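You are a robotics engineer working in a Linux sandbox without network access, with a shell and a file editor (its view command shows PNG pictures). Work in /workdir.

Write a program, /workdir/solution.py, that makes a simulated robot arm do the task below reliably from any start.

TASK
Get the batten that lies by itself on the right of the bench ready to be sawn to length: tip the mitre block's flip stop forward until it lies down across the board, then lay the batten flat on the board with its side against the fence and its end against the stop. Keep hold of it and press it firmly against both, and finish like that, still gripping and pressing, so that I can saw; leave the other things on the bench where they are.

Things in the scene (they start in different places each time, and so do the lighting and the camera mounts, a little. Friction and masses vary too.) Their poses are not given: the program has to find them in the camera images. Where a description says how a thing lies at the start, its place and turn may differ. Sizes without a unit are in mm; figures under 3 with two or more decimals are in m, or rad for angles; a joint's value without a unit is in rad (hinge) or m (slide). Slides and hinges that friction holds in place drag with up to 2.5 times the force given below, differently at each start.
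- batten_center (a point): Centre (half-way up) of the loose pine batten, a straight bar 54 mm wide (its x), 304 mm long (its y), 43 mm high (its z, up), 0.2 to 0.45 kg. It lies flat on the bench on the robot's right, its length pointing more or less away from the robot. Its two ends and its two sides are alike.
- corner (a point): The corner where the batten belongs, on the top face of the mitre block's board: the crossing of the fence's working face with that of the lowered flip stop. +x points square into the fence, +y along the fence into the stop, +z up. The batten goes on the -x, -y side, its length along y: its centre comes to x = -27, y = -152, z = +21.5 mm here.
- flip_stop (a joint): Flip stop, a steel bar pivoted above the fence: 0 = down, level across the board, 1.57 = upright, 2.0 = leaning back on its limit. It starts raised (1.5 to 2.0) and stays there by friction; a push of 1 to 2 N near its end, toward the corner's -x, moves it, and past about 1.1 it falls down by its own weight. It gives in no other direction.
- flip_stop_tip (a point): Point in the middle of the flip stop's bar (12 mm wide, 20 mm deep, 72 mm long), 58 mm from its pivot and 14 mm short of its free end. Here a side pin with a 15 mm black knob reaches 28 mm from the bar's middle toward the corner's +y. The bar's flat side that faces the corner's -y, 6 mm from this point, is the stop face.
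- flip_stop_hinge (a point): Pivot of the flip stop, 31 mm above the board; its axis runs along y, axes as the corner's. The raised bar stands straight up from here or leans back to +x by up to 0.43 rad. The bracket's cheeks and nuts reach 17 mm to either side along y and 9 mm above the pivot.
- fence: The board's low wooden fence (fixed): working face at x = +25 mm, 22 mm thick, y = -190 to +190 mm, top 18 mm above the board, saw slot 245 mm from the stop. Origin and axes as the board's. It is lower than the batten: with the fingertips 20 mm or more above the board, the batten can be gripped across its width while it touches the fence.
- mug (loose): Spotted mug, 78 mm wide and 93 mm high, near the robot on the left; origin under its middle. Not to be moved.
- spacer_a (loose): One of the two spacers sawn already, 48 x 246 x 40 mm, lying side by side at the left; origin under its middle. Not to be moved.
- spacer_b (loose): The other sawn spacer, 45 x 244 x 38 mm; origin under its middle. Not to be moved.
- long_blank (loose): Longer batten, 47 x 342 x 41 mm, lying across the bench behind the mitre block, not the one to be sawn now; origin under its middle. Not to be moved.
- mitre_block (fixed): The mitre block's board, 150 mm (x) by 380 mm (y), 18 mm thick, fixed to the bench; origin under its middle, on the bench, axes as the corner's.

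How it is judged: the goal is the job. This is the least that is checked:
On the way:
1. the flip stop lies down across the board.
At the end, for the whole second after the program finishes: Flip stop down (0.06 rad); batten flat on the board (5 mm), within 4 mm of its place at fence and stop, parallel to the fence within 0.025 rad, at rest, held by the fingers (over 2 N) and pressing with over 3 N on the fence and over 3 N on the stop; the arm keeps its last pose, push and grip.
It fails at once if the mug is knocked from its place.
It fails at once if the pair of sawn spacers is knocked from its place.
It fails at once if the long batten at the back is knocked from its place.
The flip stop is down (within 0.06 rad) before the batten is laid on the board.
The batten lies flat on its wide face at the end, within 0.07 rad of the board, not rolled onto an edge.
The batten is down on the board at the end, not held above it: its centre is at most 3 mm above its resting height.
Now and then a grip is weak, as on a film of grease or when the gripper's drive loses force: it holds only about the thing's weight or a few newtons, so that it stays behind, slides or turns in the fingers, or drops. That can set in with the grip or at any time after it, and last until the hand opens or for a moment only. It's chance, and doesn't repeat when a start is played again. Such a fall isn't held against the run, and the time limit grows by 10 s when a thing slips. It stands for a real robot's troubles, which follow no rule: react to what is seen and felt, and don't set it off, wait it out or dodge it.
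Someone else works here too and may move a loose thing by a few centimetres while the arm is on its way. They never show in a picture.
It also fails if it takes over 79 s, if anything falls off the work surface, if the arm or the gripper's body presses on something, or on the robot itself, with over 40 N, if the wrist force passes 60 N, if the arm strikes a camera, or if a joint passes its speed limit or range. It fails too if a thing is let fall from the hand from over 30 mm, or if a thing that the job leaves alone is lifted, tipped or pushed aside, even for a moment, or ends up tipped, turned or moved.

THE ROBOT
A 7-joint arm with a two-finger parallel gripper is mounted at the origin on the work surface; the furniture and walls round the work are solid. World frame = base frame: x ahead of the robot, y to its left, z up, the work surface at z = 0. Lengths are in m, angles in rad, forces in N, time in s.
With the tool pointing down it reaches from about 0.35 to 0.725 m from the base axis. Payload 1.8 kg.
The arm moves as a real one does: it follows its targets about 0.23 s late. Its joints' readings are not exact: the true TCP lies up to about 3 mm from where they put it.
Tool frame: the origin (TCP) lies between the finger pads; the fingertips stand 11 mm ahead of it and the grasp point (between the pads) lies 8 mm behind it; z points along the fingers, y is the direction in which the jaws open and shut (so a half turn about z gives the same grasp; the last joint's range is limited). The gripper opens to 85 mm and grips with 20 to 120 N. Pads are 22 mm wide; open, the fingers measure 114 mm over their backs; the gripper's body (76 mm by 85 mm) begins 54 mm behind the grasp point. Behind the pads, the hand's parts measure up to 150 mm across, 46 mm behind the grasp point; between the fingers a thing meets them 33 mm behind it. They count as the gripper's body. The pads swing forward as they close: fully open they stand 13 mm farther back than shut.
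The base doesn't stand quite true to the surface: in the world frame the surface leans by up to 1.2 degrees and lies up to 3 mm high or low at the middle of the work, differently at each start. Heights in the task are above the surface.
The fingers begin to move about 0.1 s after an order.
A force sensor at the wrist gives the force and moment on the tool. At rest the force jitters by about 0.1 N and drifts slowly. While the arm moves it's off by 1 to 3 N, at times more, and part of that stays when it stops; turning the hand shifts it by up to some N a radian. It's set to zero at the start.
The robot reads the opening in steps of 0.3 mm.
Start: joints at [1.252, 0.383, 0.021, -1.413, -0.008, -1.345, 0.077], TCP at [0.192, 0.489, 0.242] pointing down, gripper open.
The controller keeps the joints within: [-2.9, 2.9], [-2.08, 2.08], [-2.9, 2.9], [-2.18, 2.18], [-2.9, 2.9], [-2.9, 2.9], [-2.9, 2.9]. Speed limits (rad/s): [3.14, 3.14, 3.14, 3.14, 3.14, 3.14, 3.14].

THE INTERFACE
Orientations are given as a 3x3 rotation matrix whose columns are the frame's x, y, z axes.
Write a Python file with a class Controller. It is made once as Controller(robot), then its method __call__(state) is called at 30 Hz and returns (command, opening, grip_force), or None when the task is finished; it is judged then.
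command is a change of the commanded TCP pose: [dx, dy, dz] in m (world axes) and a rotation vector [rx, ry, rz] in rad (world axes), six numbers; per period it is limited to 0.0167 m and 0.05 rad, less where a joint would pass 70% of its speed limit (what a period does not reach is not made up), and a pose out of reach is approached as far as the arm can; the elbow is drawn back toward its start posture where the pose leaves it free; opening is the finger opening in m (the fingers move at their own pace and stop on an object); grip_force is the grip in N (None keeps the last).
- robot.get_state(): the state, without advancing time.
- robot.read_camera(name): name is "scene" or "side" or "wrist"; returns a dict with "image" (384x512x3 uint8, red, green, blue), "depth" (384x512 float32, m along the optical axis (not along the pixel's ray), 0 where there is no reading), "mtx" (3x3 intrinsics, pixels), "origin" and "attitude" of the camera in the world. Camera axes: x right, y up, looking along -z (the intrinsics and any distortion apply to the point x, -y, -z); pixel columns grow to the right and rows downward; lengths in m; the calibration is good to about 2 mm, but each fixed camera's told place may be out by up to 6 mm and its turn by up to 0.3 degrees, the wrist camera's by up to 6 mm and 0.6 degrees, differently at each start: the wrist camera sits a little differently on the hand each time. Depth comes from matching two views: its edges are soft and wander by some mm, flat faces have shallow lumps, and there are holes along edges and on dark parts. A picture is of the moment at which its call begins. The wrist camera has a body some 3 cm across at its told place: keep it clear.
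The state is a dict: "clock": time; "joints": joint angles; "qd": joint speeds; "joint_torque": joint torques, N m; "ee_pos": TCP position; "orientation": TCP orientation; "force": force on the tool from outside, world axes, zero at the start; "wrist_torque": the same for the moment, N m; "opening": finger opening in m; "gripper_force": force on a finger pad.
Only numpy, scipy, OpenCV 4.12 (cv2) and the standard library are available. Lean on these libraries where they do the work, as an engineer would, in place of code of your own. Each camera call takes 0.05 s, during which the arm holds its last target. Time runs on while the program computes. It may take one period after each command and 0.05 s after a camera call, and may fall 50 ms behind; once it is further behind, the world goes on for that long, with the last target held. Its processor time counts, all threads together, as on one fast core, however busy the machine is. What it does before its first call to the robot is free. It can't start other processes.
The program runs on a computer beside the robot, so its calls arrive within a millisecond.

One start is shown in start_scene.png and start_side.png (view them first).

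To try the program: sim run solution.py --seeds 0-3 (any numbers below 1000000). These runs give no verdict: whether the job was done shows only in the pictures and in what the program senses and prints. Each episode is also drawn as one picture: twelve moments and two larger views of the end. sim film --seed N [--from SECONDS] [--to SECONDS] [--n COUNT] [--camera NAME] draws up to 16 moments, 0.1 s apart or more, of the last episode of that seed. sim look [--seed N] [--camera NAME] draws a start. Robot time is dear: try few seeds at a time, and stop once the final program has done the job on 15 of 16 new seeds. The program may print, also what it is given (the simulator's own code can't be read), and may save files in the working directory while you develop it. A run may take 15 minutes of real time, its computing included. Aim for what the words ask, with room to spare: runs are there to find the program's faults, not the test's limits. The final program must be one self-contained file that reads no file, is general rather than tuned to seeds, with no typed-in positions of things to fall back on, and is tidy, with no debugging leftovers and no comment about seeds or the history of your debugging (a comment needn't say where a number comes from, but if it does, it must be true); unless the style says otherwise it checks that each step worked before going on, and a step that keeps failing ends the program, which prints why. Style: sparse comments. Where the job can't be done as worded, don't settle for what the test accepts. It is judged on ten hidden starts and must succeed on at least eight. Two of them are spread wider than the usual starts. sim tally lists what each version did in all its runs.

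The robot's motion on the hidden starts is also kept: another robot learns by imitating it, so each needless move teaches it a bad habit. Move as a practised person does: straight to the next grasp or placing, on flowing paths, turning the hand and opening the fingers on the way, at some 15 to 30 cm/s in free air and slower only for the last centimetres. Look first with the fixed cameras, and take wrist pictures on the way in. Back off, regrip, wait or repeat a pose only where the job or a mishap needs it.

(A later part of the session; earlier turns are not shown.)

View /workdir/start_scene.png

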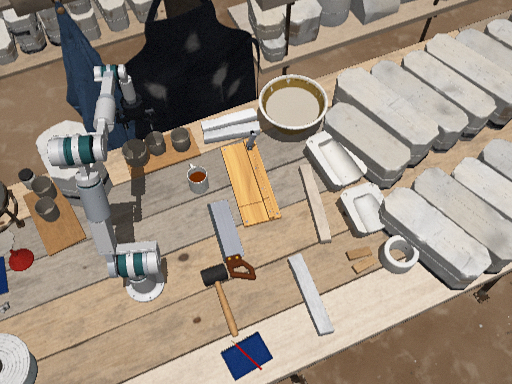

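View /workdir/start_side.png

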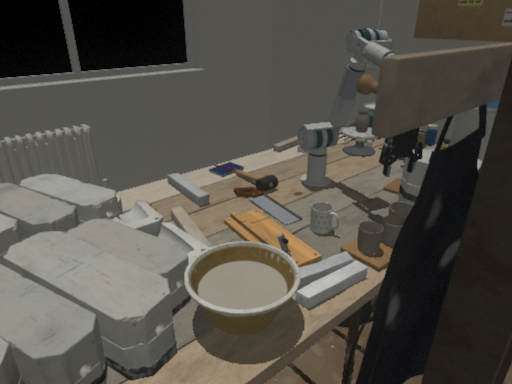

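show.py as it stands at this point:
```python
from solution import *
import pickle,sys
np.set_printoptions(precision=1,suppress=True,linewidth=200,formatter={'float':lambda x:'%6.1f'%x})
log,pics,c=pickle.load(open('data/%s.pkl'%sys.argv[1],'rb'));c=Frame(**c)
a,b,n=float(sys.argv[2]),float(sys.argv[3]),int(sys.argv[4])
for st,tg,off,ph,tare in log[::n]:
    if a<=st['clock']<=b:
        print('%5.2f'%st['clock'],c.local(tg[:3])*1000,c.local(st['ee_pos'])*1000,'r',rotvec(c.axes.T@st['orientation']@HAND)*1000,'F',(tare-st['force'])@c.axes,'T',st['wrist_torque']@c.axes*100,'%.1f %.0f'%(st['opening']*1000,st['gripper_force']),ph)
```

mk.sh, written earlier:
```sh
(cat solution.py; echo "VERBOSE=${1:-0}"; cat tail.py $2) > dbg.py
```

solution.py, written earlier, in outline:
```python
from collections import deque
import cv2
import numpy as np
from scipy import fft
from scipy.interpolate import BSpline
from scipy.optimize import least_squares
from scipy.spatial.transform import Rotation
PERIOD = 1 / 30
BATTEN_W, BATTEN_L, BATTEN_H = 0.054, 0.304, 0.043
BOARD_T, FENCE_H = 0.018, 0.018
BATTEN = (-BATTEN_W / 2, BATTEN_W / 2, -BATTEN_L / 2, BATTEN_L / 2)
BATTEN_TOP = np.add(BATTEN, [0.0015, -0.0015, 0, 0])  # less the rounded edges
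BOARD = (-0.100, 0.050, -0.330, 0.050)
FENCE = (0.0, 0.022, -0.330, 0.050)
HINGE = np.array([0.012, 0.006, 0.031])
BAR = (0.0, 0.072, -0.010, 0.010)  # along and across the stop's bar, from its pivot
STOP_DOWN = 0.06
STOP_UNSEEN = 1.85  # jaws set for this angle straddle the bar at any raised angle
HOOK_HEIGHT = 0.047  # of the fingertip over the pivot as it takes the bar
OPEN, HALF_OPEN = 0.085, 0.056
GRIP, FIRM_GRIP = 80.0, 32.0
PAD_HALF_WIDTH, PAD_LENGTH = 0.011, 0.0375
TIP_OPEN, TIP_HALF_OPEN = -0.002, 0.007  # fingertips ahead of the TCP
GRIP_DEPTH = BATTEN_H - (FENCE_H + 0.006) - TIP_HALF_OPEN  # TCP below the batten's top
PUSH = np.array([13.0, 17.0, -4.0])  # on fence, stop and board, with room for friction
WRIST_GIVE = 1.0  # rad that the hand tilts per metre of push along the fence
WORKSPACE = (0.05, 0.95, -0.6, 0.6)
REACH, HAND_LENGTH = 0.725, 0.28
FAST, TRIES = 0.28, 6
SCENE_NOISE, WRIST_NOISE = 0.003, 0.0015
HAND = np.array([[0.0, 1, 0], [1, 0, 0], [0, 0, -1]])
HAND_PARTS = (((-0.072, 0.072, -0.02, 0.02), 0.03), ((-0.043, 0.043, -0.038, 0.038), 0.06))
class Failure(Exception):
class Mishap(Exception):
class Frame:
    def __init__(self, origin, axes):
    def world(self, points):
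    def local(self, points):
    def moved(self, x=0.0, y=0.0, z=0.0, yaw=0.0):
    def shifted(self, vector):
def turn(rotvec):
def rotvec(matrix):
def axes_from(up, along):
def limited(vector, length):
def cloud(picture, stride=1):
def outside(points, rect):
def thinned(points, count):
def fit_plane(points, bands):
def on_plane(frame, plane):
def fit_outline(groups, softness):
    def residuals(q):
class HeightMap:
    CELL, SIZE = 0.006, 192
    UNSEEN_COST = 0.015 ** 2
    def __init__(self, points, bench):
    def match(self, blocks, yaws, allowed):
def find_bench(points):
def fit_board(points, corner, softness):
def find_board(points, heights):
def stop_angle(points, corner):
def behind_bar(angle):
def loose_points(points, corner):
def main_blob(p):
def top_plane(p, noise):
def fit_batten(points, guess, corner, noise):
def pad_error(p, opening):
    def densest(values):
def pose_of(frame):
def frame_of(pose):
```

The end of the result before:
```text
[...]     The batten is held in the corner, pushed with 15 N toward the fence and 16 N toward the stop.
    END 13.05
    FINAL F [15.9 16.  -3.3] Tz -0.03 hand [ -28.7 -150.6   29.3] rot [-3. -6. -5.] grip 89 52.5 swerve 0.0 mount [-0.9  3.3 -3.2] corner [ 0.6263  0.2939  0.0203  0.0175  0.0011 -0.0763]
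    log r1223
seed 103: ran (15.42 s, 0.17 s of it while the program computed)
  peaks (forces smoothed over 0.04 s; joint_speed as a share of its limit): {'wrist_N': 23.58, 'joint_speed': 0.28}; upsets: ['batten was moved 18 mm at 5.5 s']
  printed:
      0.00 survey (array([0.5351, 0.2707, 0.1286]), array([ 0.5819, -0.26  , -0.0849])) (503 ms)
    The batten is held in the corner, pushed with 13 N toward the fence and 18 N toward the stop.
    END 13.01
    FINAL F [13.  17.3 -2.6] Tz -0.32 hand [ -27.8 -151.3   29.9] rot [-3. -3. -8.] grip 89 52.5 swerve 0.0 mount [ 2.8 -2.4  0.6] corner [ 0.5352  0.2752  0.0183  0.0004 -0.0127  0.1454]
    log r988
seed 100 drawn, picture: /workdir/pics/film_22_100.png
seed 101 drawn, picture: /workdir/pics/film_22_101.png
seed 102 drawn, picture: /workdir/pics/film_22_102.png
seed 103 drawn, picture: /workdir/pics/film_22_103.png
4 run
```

```bash
cd /workdir; sim run dbg.py --seeds 104-109 | grep -v drawn
```

```text
seed 104: ran (14.85 s, 0.1 s of it while the program computed)
  peaks (forces smoothed over 0.04 s; joint_speed as a share of its limit): {'wrist_N': 29.96, 'joint_speed': 0.36}
  printed:
      0.00 survey (array([ 0.5669,  0.3328, -0.1596]), array([ 0.4829, -0.1925,  0.1184])) (332 ms)
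    The batten is held in the corner, pushed with 14 N toward the fence and 16 N toward the stop.
    END 12.43
    FINAL F [13.9 16.1 -3.5] Tz 0.03 hand [ -29.  -149.4   29.8] rot [-2. -7. -3.] grip 89 52.5 swerve 0.0 mount [-1.5 -3.4  2. ] corner [ 0.5689  0.3383  0.0201  0.0084  0.0106 -0.1467]
    log r1426
seed 105: ran (14.87 s, 0.29 s of it while the program computed)
  peaks (forces smoothed over 0.04 s; joint_speed as a share of its limit): {'wrist_N': 25.87, 'joint_speed': 0.31}; upsets: ['batten was moved 29 mm at 5.6 s']
  printed:
      0.00 survey (array([0.5506, 0.284 , 0.0012]), array([ 0.4851, -0.2278,  0.2442])) (379 ms)
    The batten is held in the corner, pushed with 14 N toward the fence and 17 N toward the stop.
    END 12.46
    FINAL F [14.2 17.  -2.8] Tz 0.04 hand [ -29.3 -150.2   30.3] rot [-4. -3. -8.] grip 89 52.5 swerve 0.0 mount [5.3 0.6 3. ] corner [ 0.5558  0.2846  0.0214 -0.0018  0.0095  0.014 ]
    log r1475
seed 106: ran (15.96 s, 0.26 s of it while the program computed)
  peaks (forces smoothed over 0.04 s; joint_speed as a share of its limit): {'wrist_N': 29.28, 'joint_speed': 0.22}
  printed:
      0.00 survey (array([ 0.5863,  0.3161, -0.0116]), array([ 0.4905, -0.2387, -0.5151])) (313 ms)
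    The batten is held in the corner, pushed with 14 N toward the fence and 17 N toward the stop.
    END 13.43
    FINAL F [13.5 16.9 -4.3] Tz -0.01 hand [ -26.5 -151.    30.9] rot [ -1.  -5. -14.] grip 89 52.5 swerve 0.0 mount [ 1.  -0.4  3.8] corner [ 0.5884  0.3161  0.0221  0.0138 -0.0141 -0.0141]
    log r1248
seed 107: ran (16.47 s, 0.44 s of it while the program computed)
  peaks (forces smoothed over 0.04 s; joint_speed as a share of its limit): {'wrist_N': 27.68, 'joint_speed': 0.23}
  printed:
      0.00 survey (array([0.5893, 0.3447, 0.085 ]), array([ 0.5876, -0.2764, -0.439 ])) (466 ms)
    The batten is held in the corner, pushed with 14 N toward the fence and 17 N toward the stop.
    END 14.06
    FINAL F [13.4 17.  -4.3] Tz 0.11 hand [ -28.4 -151.    31.5] rot [ -2.  -4. -11.] grip 89 52.5 swerve 0.0 mount [ 1.8 -0.1 -0.2] corner [ 0.5846  0.3458  0.0161 -0.0057  0.0066  0.1033]
    log r1381
seed 108: ran (15.32 s, 0.28 s of it while the program computed)
  peaks (forces smoothed over 0.04 s; joint_speed as a share of its limit): {'wrist_N': 29.01, 'joint_speed': 0.32}; upsets: ['batten was moved 27 mm at 5.3 s']
  printed:
      0.00 survey (array([ 0.5437,  0.3107, -0.0773]), array([ 0.5319, -0.2475,  0.2675])) (367 ms)
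    The batten is held in the corner, pushed with 13 N toward the fence and 16 N toward the stop.
    END 12.77
    FINAL F [12.7 16.3 -3.4] Tz -0.09 hand [ -26.9 -152.4   30.4] rot [ 0. -4. -7.] grip 89 52.5 swerve 0.0 mount [-0.4 -3.2 -2.2] corner [ 0.5471  0.3108  0.0245  0.0083 -0.0132 -0.0612]
    log r933
seed 109: ran (15.12 s, 0.12 s of it while the program computed)
  peaks (forces smoothed over 0.04 s; joint_speed as a share of its limit): {'wrist_N': 27.91, 'joint_speed': 0.2}
  printed:
      0.00 survey (array([ 0.5853,  0.3646, -0.0753]), array([ 0.5555, -0.1948, -0.2426])) (193 ms)
    The batten is held in the corner, pushed with 14 N toward the fence and 17 N toward the stop.
    END 12.70
    FINAL F [13.7 16.9 -3.8] Tz -0.20 hand [ -28.1 -150.4   30.9] rot [ -1.  -4. -12.] grip 88 52.5 swerve 0.0 mount [5.5 1.1 2.8] corner [ 0.5822  0.354   0.0191 -0.0134 -0.0085 -0.0693]
    log r1242
6 run
```

```bash
cd /workdir; sim run dbg.py --seeds 110-115 | grep -v drawn
cat > t11.py <<'E'
from solution import *
import pickle,glob
np.set_printoptions(precision=0,suppress=True,linewidth=200)
out=[]
for f in sorted(glob.glob('data/r*')):
    log,pics,c=pickle.load(open(f,'rb'));c=Frame(**c)
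    P=c.local(cloud(pics[-1][1]));Q=P[(P[:,1]>-0.14)&(P[:,1]<-0.04)]
    b=(Q[:,0]>-0.045)&(Q[:,0]<-0.01)&(Q[:,2]>0.03)&(Q[:,2]<0.06);d=((Q[:,0]>-0.095)&(Q[:,0]<-0.078)|(Q[:,0]>0.032)&(Q[:,0]<0.046))&(abs(Q[:,2])<0.01)
    r=[]
    for lo,hi,xr in((0.038,0.05,(-0.02,0.01)),(0.014,0.022,(0.008,0.03))):
        R=P[(P[:,2]>lo)&(P[:,2]<hi)&(P[:,0]>xr[0])&(P[:,0]<xr[1])];ys=np.arange(-0.125,-0.045,0.004)
        try: r.append(np.polyfit(ys+0.085,[np.sort(R[abs(R[:,1]-y)<0.002,0])[-3] for y in ys],1)*1000)
        except Exception: r.append(np.full(2,np.nan))
    F=np.array([(l[4]-l[0]['force'])@c.axes for l in log if l[3]==''])
    tip=[np.linalg.norm(l[4]-l[0]['force']) for l in log if 'tip_stop' in l[3]]
    print(f,'top %.1f'%((np.median(Q[b,2])-np.median(Q[d,2]))*1000),'skew mrad, edge to fence back mm',r[1]-r[0],'min F last s',F.min(0)[:2],'tipF %.1f'%max(tip))
    sc=[p[1] for p in pics if p[0]=='scene'];a,z=sc[0]['image'],sc[-1]['image']
    im=z[:,:,::-1].copy();dd=cv2.GaussianBlur(sc[0]['depth']-sc[-1]['depth'],(3,3),0);ok=cv2.erode(((sc[0]['depth']>0)&(sc[-1]['depth']>0)).astype(np.uint8),np.ones((3,3)))>0
    im[ok&(dd<-0.018)]=(255,0,255)
    out.append(cv2.resize(im[95:335,150:390],(480,480),interpolation=cv2.INTER_CUBIC))
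while len(out)%4: out.append(out[0]*0)
cv2.imwrite('pics/t.png',np.vstack([np.hstack(out[i:i+4]) for i in range(0,len(out),4)]))
E
python3 t11.py
```

View /workdir/pics/t.png

```text
seed 110: ran (19.79 s, 0.61 s of it while the program computed)
  peaks (forces smoothed over 0.04 s; joint_speed as a share of its limit): {'wrist_N': 27.11, 'joint_speed': 0.22}
  printed:
      0.00 survey (array([ 0.5713,  0.3119, -0.0063]), array([ 0.5262, -0.305 , -0.7357])) (734 ms)
    At 8.1 s the grip was weak.
      9.62 relocate_batten (array([-0.0495, -0.614 ,  0.0299]), array([ 0.    , -0.    , -0.7589])) (85 ms)
    The batten is held in the corner, pushed with 14 N toward the fence and 16 N toward the stop.
    END 17.29
    FINAL F [13.8 16.3 -4.1] Tz -0.02 hand [ -28.1 -151.1   31.7] rot [ 0. -3. -8.] grip 89 52.5 swerve 0.0 mount [ 0.1 -4.3  3.1] corner [ 0.5656  0.3108  0.0214  0.0069 -0.0211  0.0042]
    log r893
seed 111: ran (15.48 s, 0.32 s of it while the program computed)
  peaks (forces smoothed over 0.04 s; joint_speed as a share of its limit): {'wrist_N': 24.94, 'joint_speed': 0.24}
  printed:
      0.00 survey (array([0.5364, 0.3428, 0.0652]), array([ 0.5108, -0.2002, -0.5052])) (388 ms)
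    The batten is held in the corner, pushed with 15 N toward the fence and 16 N toward the stop.
    END 13.07
    FINAL F [14.3 16.2 -3.9] Tz -0.03 hand [ -29.3 -150.1   31.4] rot [  1.  -1. -10.] grip 89 52.5 swerve 0.0 mount [ 1.2 -2.3  1.7] corner [ 0.5367  0.3399  0.019  -0.0066 -0.0005  0.0745]
    log r1338
seed 112: ran (15.48 s, 0.48 s of it while the program computed)
  peaks (forces smoothed over 0.04 s; joint_speed as a share of its limit): {'wrist_N': 29.63, 'joint_speed': 0.2}
  printed:
      0.00 survey (array([ 0.638 ,  0.2581, -0.2014]), array([ 0.6277, -0.2717, -0.4637])) (403 ms)
    The batten is held in the corner, pushed with 13 N toward the fence and 16 N toward the stop.
    END 13.07
    FINAL F [12.7 15.9 -4.5] Tz -0.17 hand [ -29.  -152.6   30.8] rot [ -0.  -5. -10.] grip 89 52.5 swerve 0.0 mount [3.4 0.2 3.2] corner [ 0.6372  0.2625  0.0174 -0.0094 -0.0124 -0.1842]
    log r1261
seed 113: ran (15.57 s, 0.24 s of it while the program computed)
  peaks (forces smoothed over 0.04 s; joint_speed as a share of its limit): {'wrist_N': 27.2, 'joint_speed': 0.25}
  printed:
      0.00 survey (array([0.539 , 0.3559, 0.0478]), array([ 0.6602, -0.1893, -0.4927])) (441 ms)
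    The batten is held in the corner, pushed with 15 N toward the fence and 16 N toward the stop.
    END 13.16
    FINAL F [14.7 16.  -3.7] Tz -0.13 hand [ -29.7 -150.5   30.3] rot [ 1. -4. -6.] grip 88 52.5 swerve 0.0 mount [0.3 4.8 2.6] corner [0.5468 0.3519 0.0237 0.009  0.0007 0.0466]
    log r1140
seed 114: ran (16.04 s, 0.61 s of it while the program computed)
  peaks (forces smoothed over 0.04 s; joint_speed as a share of its limit): {'wrist_N': 27.73, 'joint_speed': 0.25}
  printed:
      0.00 survey (array([0.5465, 0.3006, 0.087 ]), array([ 0.6313, -0.2925,  0.2105])) (1176 ms)
    The batten is held in the corner, pushed with 13 N toward the fence and 17 N toward the stop.
    END 13.62
    FINAL F [13.  17.2 -4.1] Tz -0.12 hand [ -28.5 -151.    31.7] rot [-3. -3. -6.] grip 89 52.5 swerve 0.0 mount [ 0.1 -1.5 -2.3] corner [ 0.5518  0.2872  0.0151 -0.0081 -0.0064  0.0872]
    log r1031
seed 115: ran (14.77 s, 0.16 s of it while the program computed)
  peaks (forces smoothed over 0.04 s; joint_speed as a share of its limit): {'wrist_N': 28.22, 'joint_speed': 0.26}
  printed:
      0.00 survey (array([0.5154, 0.3669, 0.1359]), array([ 0.569 , -0.183 ,  0.0347])) (219 ms)
    The batten is held in the corner, pushed with 13 N toward the fence and 17 N toward the stop.
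    END 12.36
    FINAL F [13.3 16.7 -2.9] Tz -0.04 hand [ -27.  -146.5   30.3] rot [-25.  -5.   1.] grip 85 52.5 swerve 0.0 mount [ 0.   3.6 -3.5] corner [ 0.515   0.3747  0.0155 -0.006   0.0073  0.1306]
    log r1224
6 run
data/r1031.pkl top 42.7 skew mrad, edge to fence back mm [-1. 22.] min F last s [11. 16.] tipF 3.0
data/r1140.pkl top 42.9 skew mrad, edge to fence back mm [ 3. 23.] min F last s [13. 15.] tipF 2.9
data/r1223.pkl top 42.7 skew mrad, edge to fence back mm [ 6. 22.] min F last s [16. 16.] tipF 3.1
data/r1224.pkl top 42.4 skew mrad, edge to fence back mm [ 4. 22.] min F last s [12. 15.] tipF 2.7
data/r1242.pkl top 42.4 skew mrad, edge to fence back mm [ 2. 23.] min F last s [12. 15.] tipF 3.0
data/r1248.pkl top 42.5 skew mrad, edge to fence back mm [-2. 23.] min F last s [12. 15.] tipF 3.5
data/r1261.pkl top 42.4 skew mrad, edge to fence back mm [10. 22.] min F last s [11. 15.] tipF 2.9
data/r1338.pkl top 42.5 skew mrad, edge to fence back mm [ 4. 23.] min F last s [12. 16.] tipF 2.3
data/r1381.pkl top 42.4 skew mrad, edge to fence back mm [-5. 22.] min F last s [12. 14.] tipF 3.7
data/r1426.pkl top 42.8 skew mrad, edge to fence back mm [ 5. 23.] min F last s [14. 16.] tipF 2.8
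data/r1475.pkl top 42.3 skew mrad, edge to fence back mm [-1. 23.] min F last s [13. 16.] tipF 2.9
data/r1551.pkl top 42.5 skew mrad, edge to fence back mm [ 2. 23.] min F last s [13. 15.] tipF 4.7
data/r893.pkl top 42.7 skew mrad, edge to fence back mm [ 9. 23.] min F last s [11. 16.] tipF 3.7
data/r933.pkl top 42.4 skew mrad, edge to fence back mm [-3. 22.] min F last s [12. 16.] tipF 2.2
data/r962.pkl top 42.6 skew mrad, edge to fence back mm [ 0. 23.] min F last s [13. 16.] tipF 4.5
data/r988.pkl top 42.4 skew mrad, edge to fence back mm [ 2. 22.] min F last s [12. 17.] tipF 2.8
```

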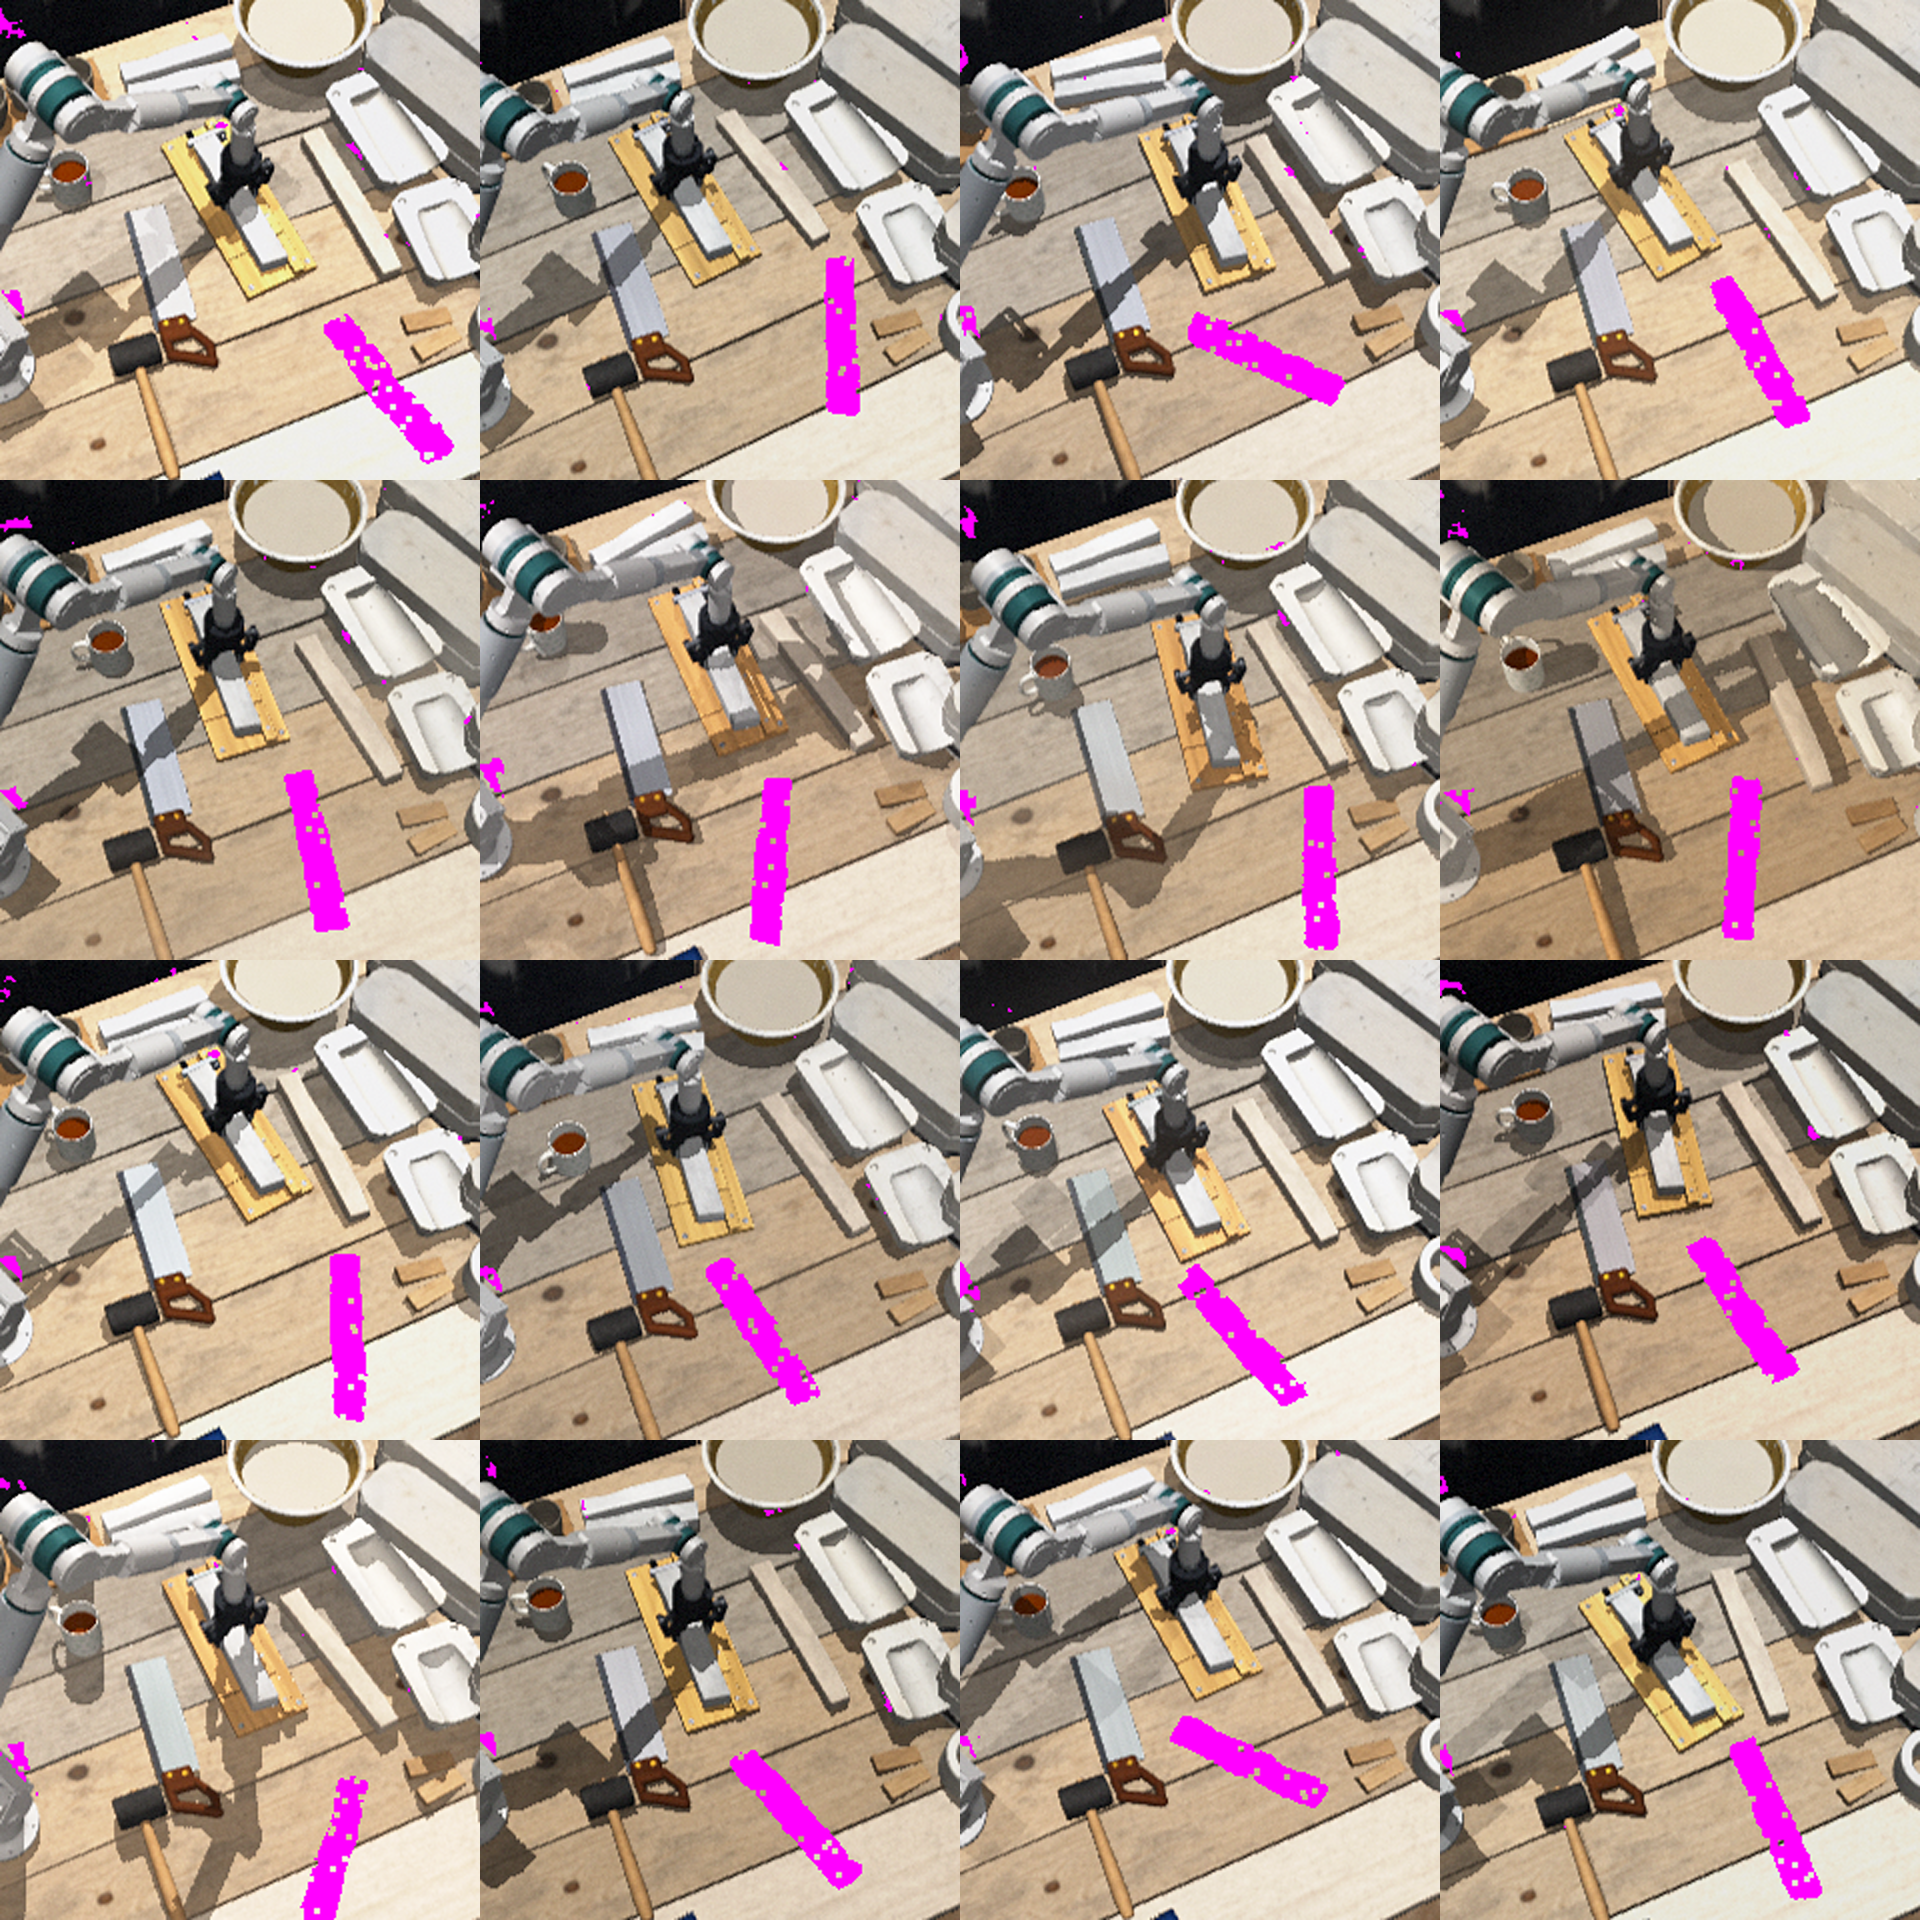

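```bash
cd /workdir; python3 show.py r1224 11.2 13.5 2|cut -c1-200; python3 show.py r893 7.0 9 3|cut -c1-200; python3 - <<'E'
from solution import *
import pickle,glob
np.set_printoptions(precision=0,suppress=True)
for f in sorted(glob.glob('data/r*')):
    log,pics,c=pickle.load(open(f,'rb'));c=Frame(**c)
    P=c.local(cloud(pics[-1][1]));P=P[(P[:,1]>-0.14)&(P[:,1]<-0.05)]
    sl=lambda m:fit_plane(P[m]-[0,-0.09,np.median(P[m,2])],(0.004,0.003))*1000
    b=(P[:,0]>-0.045)&(P[:,0]<-0.01)&(P[:,2]>0.03)&(P[:,2]<.06);d=((P[:,0]>-0.095)&(P[:,0]<-0.078)|(P[:,0]>0.032)&(P[:,0]<0.046))&(abs(P[:,2])<0.01)
    print(f,(sl(b)-sl(d))[:2],end='; ')
E
```

```text
11.26 [ -20.6 -119.7   33.9] [ -26.9 -146.7   30.4] r [ -26.0    5.8    0.5] F [  14.9   11.4   -8.9] T [-129.1  269.4    7.1] 52.5 86 press
11.32 [ -20.8 -118.4   34.1] [ -26.9 -146.7   30.4] r [ -28.8    5.4    0.7] F [  15.9   12.5   -8.8] T [-135.4  285.5    0.5] 52.5 86 press
11.39 [ -21.0 -117.5   34.2] [ -26.9 -146.7   30.4] r [ -30.7    5.0    0.8] F [  15.9   13.8   -8.4] T [-146.7  287.6    0.3] 52.5 86 press
11.46 [ -21.2 -116.8   34.4] [ -26.9 -146.6   30.4] r [ -32.0    4.6    0.8] F [  15.8   14.4   -7.5] T [-156.7  284.2   -0.3] 52.5 86 press
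11.53 [ -21.4 -116.3   34.5] [ -26.9 -146.6   30.4] r [ -32.7    4.4    0.8] F [  16.1   15.4   -7.2] T [-166.1  289.7    0.0] 52.5 86 press
11.59 [ -21.6 -115.9   34.7] [ -26.9 -146.6   30.4] r [ -32.9    4.2    0.8] F [  16.8   16.0   -7.9] T [-178.2  303.8    1.8] 52.5 86 press
11.66 [ -21.9 -115.8   34.8] [ -26.9 -146.6   30.4] r [ -32.7    4.1    0.7] F [  17.8   16.7   -8.4] T [-189.5  319.3    3.2] 52.5 86 press
11.72 [ -22.2 -115.8   35.0] [ -26.9 -146.6   30.4] r [ -32.5    4.0    0.6] F [  18.6   17.1   -9.4] T [-200.6  337.0    5.7] 52.5 86 press
11.79 [ -22.7 -115.9   35.3] [ -26.8 -146.6   30.4] r [ -32.3    3.9    0.5] F [  19.7   17.6  -10.0] T [-211.9  354.6   10.5] 52.5 86 press
11.86 [ -23.2 -116.2   35.5] [ -26.8 -146.6   30.4] r [ -31.8    3.9    0.5] F [  20.6   18.1  -11.0] T [-224.9  372.3    6.3] 52.5 86 press
11.93 [ -23.7 -116.6   35.8] [ -26.8 -146.6   30.4] r [ -31.2    3.0    0.6] F [  20.1   18.6  -10.1] T [-233.2  369.4    2.3] 52.5 86 press
11.99 [ -24.1 -117.0   36.0] [ -26.9 -146.5   30.3] r [ -30.3    1.5    0.8] F [  19.3   18.5   -8.9] T [-237.5  353.7   -5.0] 52.5 86 press
12.06 [ -24.5 -117.4   36.2] [ -26.9 -146.5   30.3] r [ -29.4   -0.2    1.0] F [  18.3   18.8   -7.3] T [-238.7  333.5   -7.9] 52.5 86 press
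12.12 [ -24.7 -117.8   36.2] [ -26.9 -146.5   30.3] r [ -28.7   -1.9    1.0] F [  16.8   18.4   -5.5] T [-239.0  313.1   -7.8] 52.5 85 press
12.19 [ -24.9 -118.1   36.3] [ -27.0 -146.5   30.2] r [ -27.8   -3.4    1.0] F [  15.8   18.2   -3.9] T [-236.7  296.1   -7.6] 52.5 85 press
12.26 [ -25.1 -118.3   36.2] [ -27.0 -146.5   30.2] r [ -27.0   -4.5    1.0] F [  14.5   17.5   -3.5] T [-235.7  283.8   -7.6] 52.5 85 press
12.32 [ -25.1 -118.4   36.2] [ -27.0 -146.5   30.2] r [ -25.9   -5.2    1.0] F [  13.3   17.3   -2.8] T [-233.3  279.2   -7.0] 52.5 85 press
12.44 [ -25.1 -118.4   36.2] [ -27.0 -146.5   30.3] r [ -24.4   -5.6    0.9] F [  12.5   16.3   -2.4] T [-230.5  269.9   -6.6] 52.5 85 
12.51 [ -25.1 -118.4   36.2] [ -27.0 -146.5   30.3] r [ -23.8   -5.6    0.9] F [  12.1   16.4   -2.3] T [-230.1  265.8   -6.9] 52.5 85 
12.57 [ -25.1 -118.4   36.2] [ -27.0 -146.5   30.3] r [ -23.5   -5.6    1.0] F [  12.5   16.2   -2.0] T [-230.3  262.4   -5.9] 52.5 85 
12.64 [ -25.1 -118.4   36.2] [ -27.0 -146.5   30.3] r [ -23.3   -5.6    1.0] F [  12.2   16.2   -2.2] T [-230.3  259.6   -5.5] 52.5 85 
12.71 [ -25.1 -118.4   36.2] [ -27.0 -146.5   30.3] r [ -23.3   -5.6    0.9] F [  12.0   16.2   -2.0] T [-231.3  259.9   -5.9] 52.5 85 
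12.78 [ -25.1 -118.4   36.2] [ -27.0 -146.5   30.3] r [ -23.3   -5.6    1.0] F [  12.3   16.0   -2.1] T [-231.2  259.6   -5.6] 52.5 85 
12.84 [ -25.1 -118.4   36.2] [ -27.0 -146.5   30.3] r [ -23.3   -5.5    0.9] F [  12.1   16.3   -2.1] T [-232.4  258.1   -5.9] 52.5 85 
12.91 [ -25.1 -118.4   36.2] [ -27.0 -146.5   30.3] r [ -23.2   -5.5    0.9] F [  11.9   16.5   -2.0] T [-232.2  258.3   -6.5] 52.5 85 
12.97 [ -25.1 -118.4   36.2] [ -27.0 -146.5   30.3] r [ -23.0   -5.5    0.9] F [  11.8   15.8   -1.7] T [-230.2  255.7   -5.1] 52.5 85 
13.04 [ -25.1 -118.4   36.2] [ -27.0 -146.5   30.3] r [ -22.9   -5.5    0.9] F [  12.1   15.9   -1.8] T [-229.6  253.9   -5.2] 52.5 85 
13.11 [ -25.1 -118.4   36.2] [ -27.0 -146.5   30.3] r [ -22.7   -5.5    0.9] F [  11.9   15.8   -1.6] T [-228.8  251.5   -5.3] 52.5 85 
13.18 [ -25.1 -118.4   36.2] [ -27.0 -146.5   30.3] r [ -22.6   -5.5    0.9] F [  11.6   15.6   -1.8] T [-227.9  250.3   -4.9] 52.5 85 
13.24 [ -25.1 -118.4   36.2] [ -27.0 -146.5   30.3] r [ -22.4   -5.5    0.9] F [  11.9   15.3   -1.8] T [-226.8  249.0   -5.7] 52.5 85 
13.31 [ -25.1 -118.4   36.2] [ -27.0 -146.5   30.3] r [ -22.3   -5.5    0.9] F [  11.6   15.6   -1.8] T [-226.3  251.4   -3.7] 52.5 85 
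13.38 [ -25.1 -118.4   36.2] [ -27.0 -146.5   30.3] r [ -22.1   -5.5    0.9] F [  11.8   15.2   -1.9] T [-227.5  251.3   -5.0] 52.5 85 
 7.03 [ -48.4 -619.8   29.1] [ -43.7 -619.7   59.1] r [  -0.0   -6.7 -732.3] F [   2.8    2.5   -0.6] T [  -0.8   -2.6   -2.2] 85.1 0 grasp/follow
 7.13 [ -48.4 -619.8   22.5] [ -43.9 -618.0   45.6] r [   3.0   -4.0 -731.5] F [   2.1    1.6    0.3] T [   5.9   -4.8   -3.2] 85.1 0 grasp/follow
 7.23 [ -48.5 -619.7   17.0] [ -45.7 -619.5   34.9] r [  -0.1   -1.4 -731.6] F [   2.5    2.4    0.3] T [   1.7   -2.7   -2.4] 85.1 0 grasp/follow
 7.33 [ -48.5 -619.7   14.7] [ -46.9 -620.2   26.4] r [  -0.2   -0.3 -734.2] F [   2.5    2.0    0.2] T [   2.2   -2.5   -2.3] 85.1 0 grasp/wait
 7.43 [ -48.5 -619.7   14.7] [ -47.7 -620.4   20.1] r [  -0.1    0.5 -735.6] F [   2.7    1.8    0.8] T [   1.7   -2.2   -1.8] 85.1 0 grasp
 7.67 [ -48.5 -619.7   14.7] [ -48.4 -620.8   14.4] r [  -0.4    0.5 -736.9] F [   0.2    0.5   -1.0] T [   1.3   -2.8   -2.5] 66.9 0 grasp/close
 7.78 [ -48.4 -619.7   15.5] [ -49.0 -620.3   14.5] r [   0.1    3.4 -736.5] F [   0.1    0.1   -1.7] T [  18.3   -1.7    0.8] 52.5 74 carry/follow
 7.92 [ -48.1 -619.6   30.1] [ -48.7 -620.7   14.5] r [  -1.3    2.4 -736.6] F [  -0.6   -0.4   -9.2] T [  18.1  -10.9   -1.1] 52.5 90 carry/follow
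 8.03 [ -47.8 -619.5   45.1] [ -48.8 -620.4   14.7] r [  -0.6    2.9 -736.6] F [  -1.4    1.4    3.4] T [ -13.2  -11.7    1.6] 52.8 67 carry/follow
 8.12 [ -47.8 -619.5   45.1] [ -51.3 -618.3   21.4] r [   1.1   11.1 -746.4] F [   0.1    0.4   -0.1] T [  -1.3   -1.0   -3.2] 53.9 9 let_go/wait
 8.22 [ -47.8 -619.5   45.1] [ -51.4 -618.3   31.7] r [   1.2   11.3 -744.4] F [   0.9   -0.3   -1.1] T [  12.3   13.5   -4.1] 53.9 5 let_go/wait
 8.32 [ -47.8 -619.5   45.1] [ -47.9 -620.5   38.5] r [  -1.7   -1.5 -740.6] F [  -0.7    0.0   -1.6] T [  -2.5   -8.2   -1.9] 44.6 0 let_go/wait
 8.43 [ -47.9 -619.5   42.6] [ -47.5 -620.1   42.0] r [  -0.4   -2.3 -738.7] F [   0.3   -0.4    0.2] T [   0.9   -2.2   -1.9] 28.8 0 let_go
 8.53 [ -47.4 -620.1   42.7] [ -47.2 -620.1   43.3] r [  -0.4   -2.9 -736.2] F [   0.3   -0.1   -0.5] T [   2.4   -2.2   -0.9] 12.7 0 let_go/wait
 8.62 [ -47.4 -620.1   42.7] [ -46.9 -620.3   43.6] r [  -0.2   -3.6 -735.8] F [   0.2   -0.2    0.2] T [   2.7   -2.9   -1.6] 15.8 0 let_go/wait
 8.72 [ -47.4 -620.1   42.7] [ -46.7 -620.5   43.8] r [  -0.3   -4.2 -735.6] F [   0.2    0.1    0.2] T [   1.7   -2.6   -2.2] 30.5 0 let_go/wait
 8.82 [ -47.3 -620.0   47.3] [ -46.3 -620.6   44.1] r [  -0.4   -5.0 -735.6] F [  -0.1   -0.5    0.0] T [   1.7   -2.2   -1.9] 45.6 0 let_go/follow
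 8.93 [ -46.5 -619.4   59.0] [ -45.9 -620.8   45.0] r [  -0.5   -6.7 -735.8] F [  -0.6    0.2    0.4] T [   0.7   -3.3   -1.9] 60.4 0 let_go/follow
data/r1031.pkl [ 30. -15.]; data/r1140.pkl [ 33. -18.]; data/r1223.pkl [ 26. -16.]; data/r1224.pkl [ 26. -18.]; data/r1242.pkl [ 28. -21.]; data/r1248.pkl [ 28. -19.]; data/r1261.pkl [ 28. -18.]; data/r1338.pkl [ 32. -14.]; data/r1381.pkl [ 29. -16.]; data/r1426.pkl [ 41. -12.]; data/r1475.pkl [ 28. -19.]; data/r1551.pkl [ 35. -14.]; data/r893.pkl [ 35. -14.]; data/r933.pkl [ 29. -14.]; data/r962.pkl [ 29. -14.]; data/r988.pkl [ 28. -18.];
```

```bash
cd /workdir; head -c $(stat -c%s solution.py) dbg.py | cmp - solution.py && echo same code; sim run solution.py --seeds 116; mkdir -p dev; mv t*.py dbg*.py core.py probe1.py grab.py f.py viz.py show.py inj.py mk.sh data old dev/; rm -rf __pycache__; ls; awk 'length>120' solution.py; grep -n "print(" solution.py
```

```text
same code
seed 116: ran (14.39 s, 0.19 s of it while the program computed)
  peaks (forces smoothed over 0.04 s; joint_speed as a share of its limit): {'wrist_N': 22.99, 'joint_speed': 0.26}
  printed:
    The batten is held in the corner, pushed with 15 N toward the fence and 17 N toward the stop.
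seed 116 drawn, picture: /workdir/pics/film_35_116.png
1 run
dev
pics
solution.py
start_scene.png
start_side.png
456:            print("Giving up:", failure)
471:                print(f"At {self.arm.clock:.1f} s {mishap}.")
790:        print(f"The batten is held in the corner, pushed with {force[0]:.0f} N toward the fence "
```

View /workdir/pics/film_35_116.png

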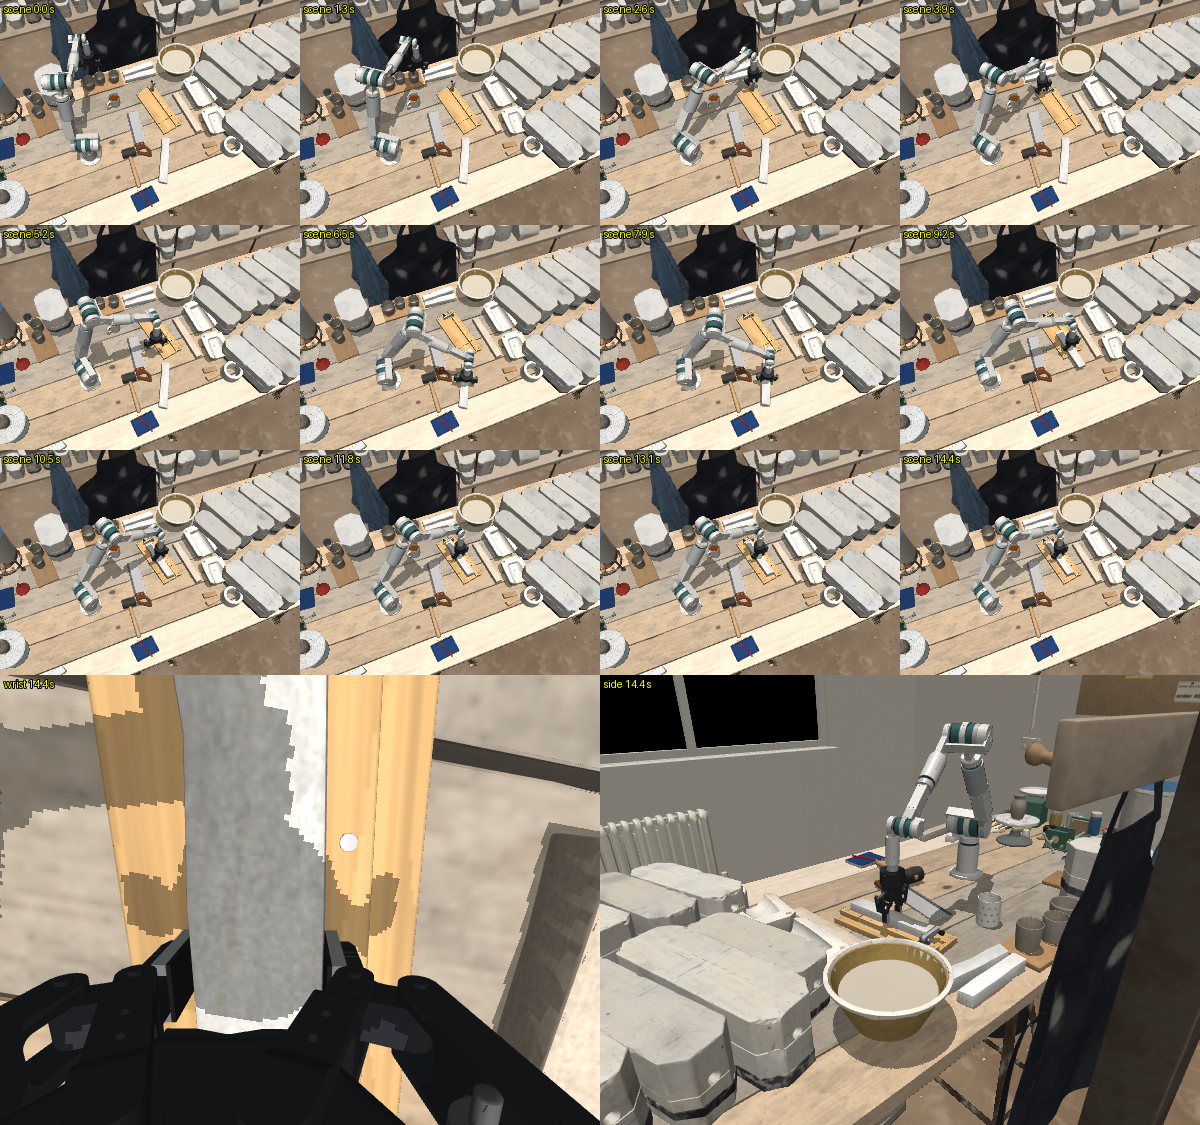

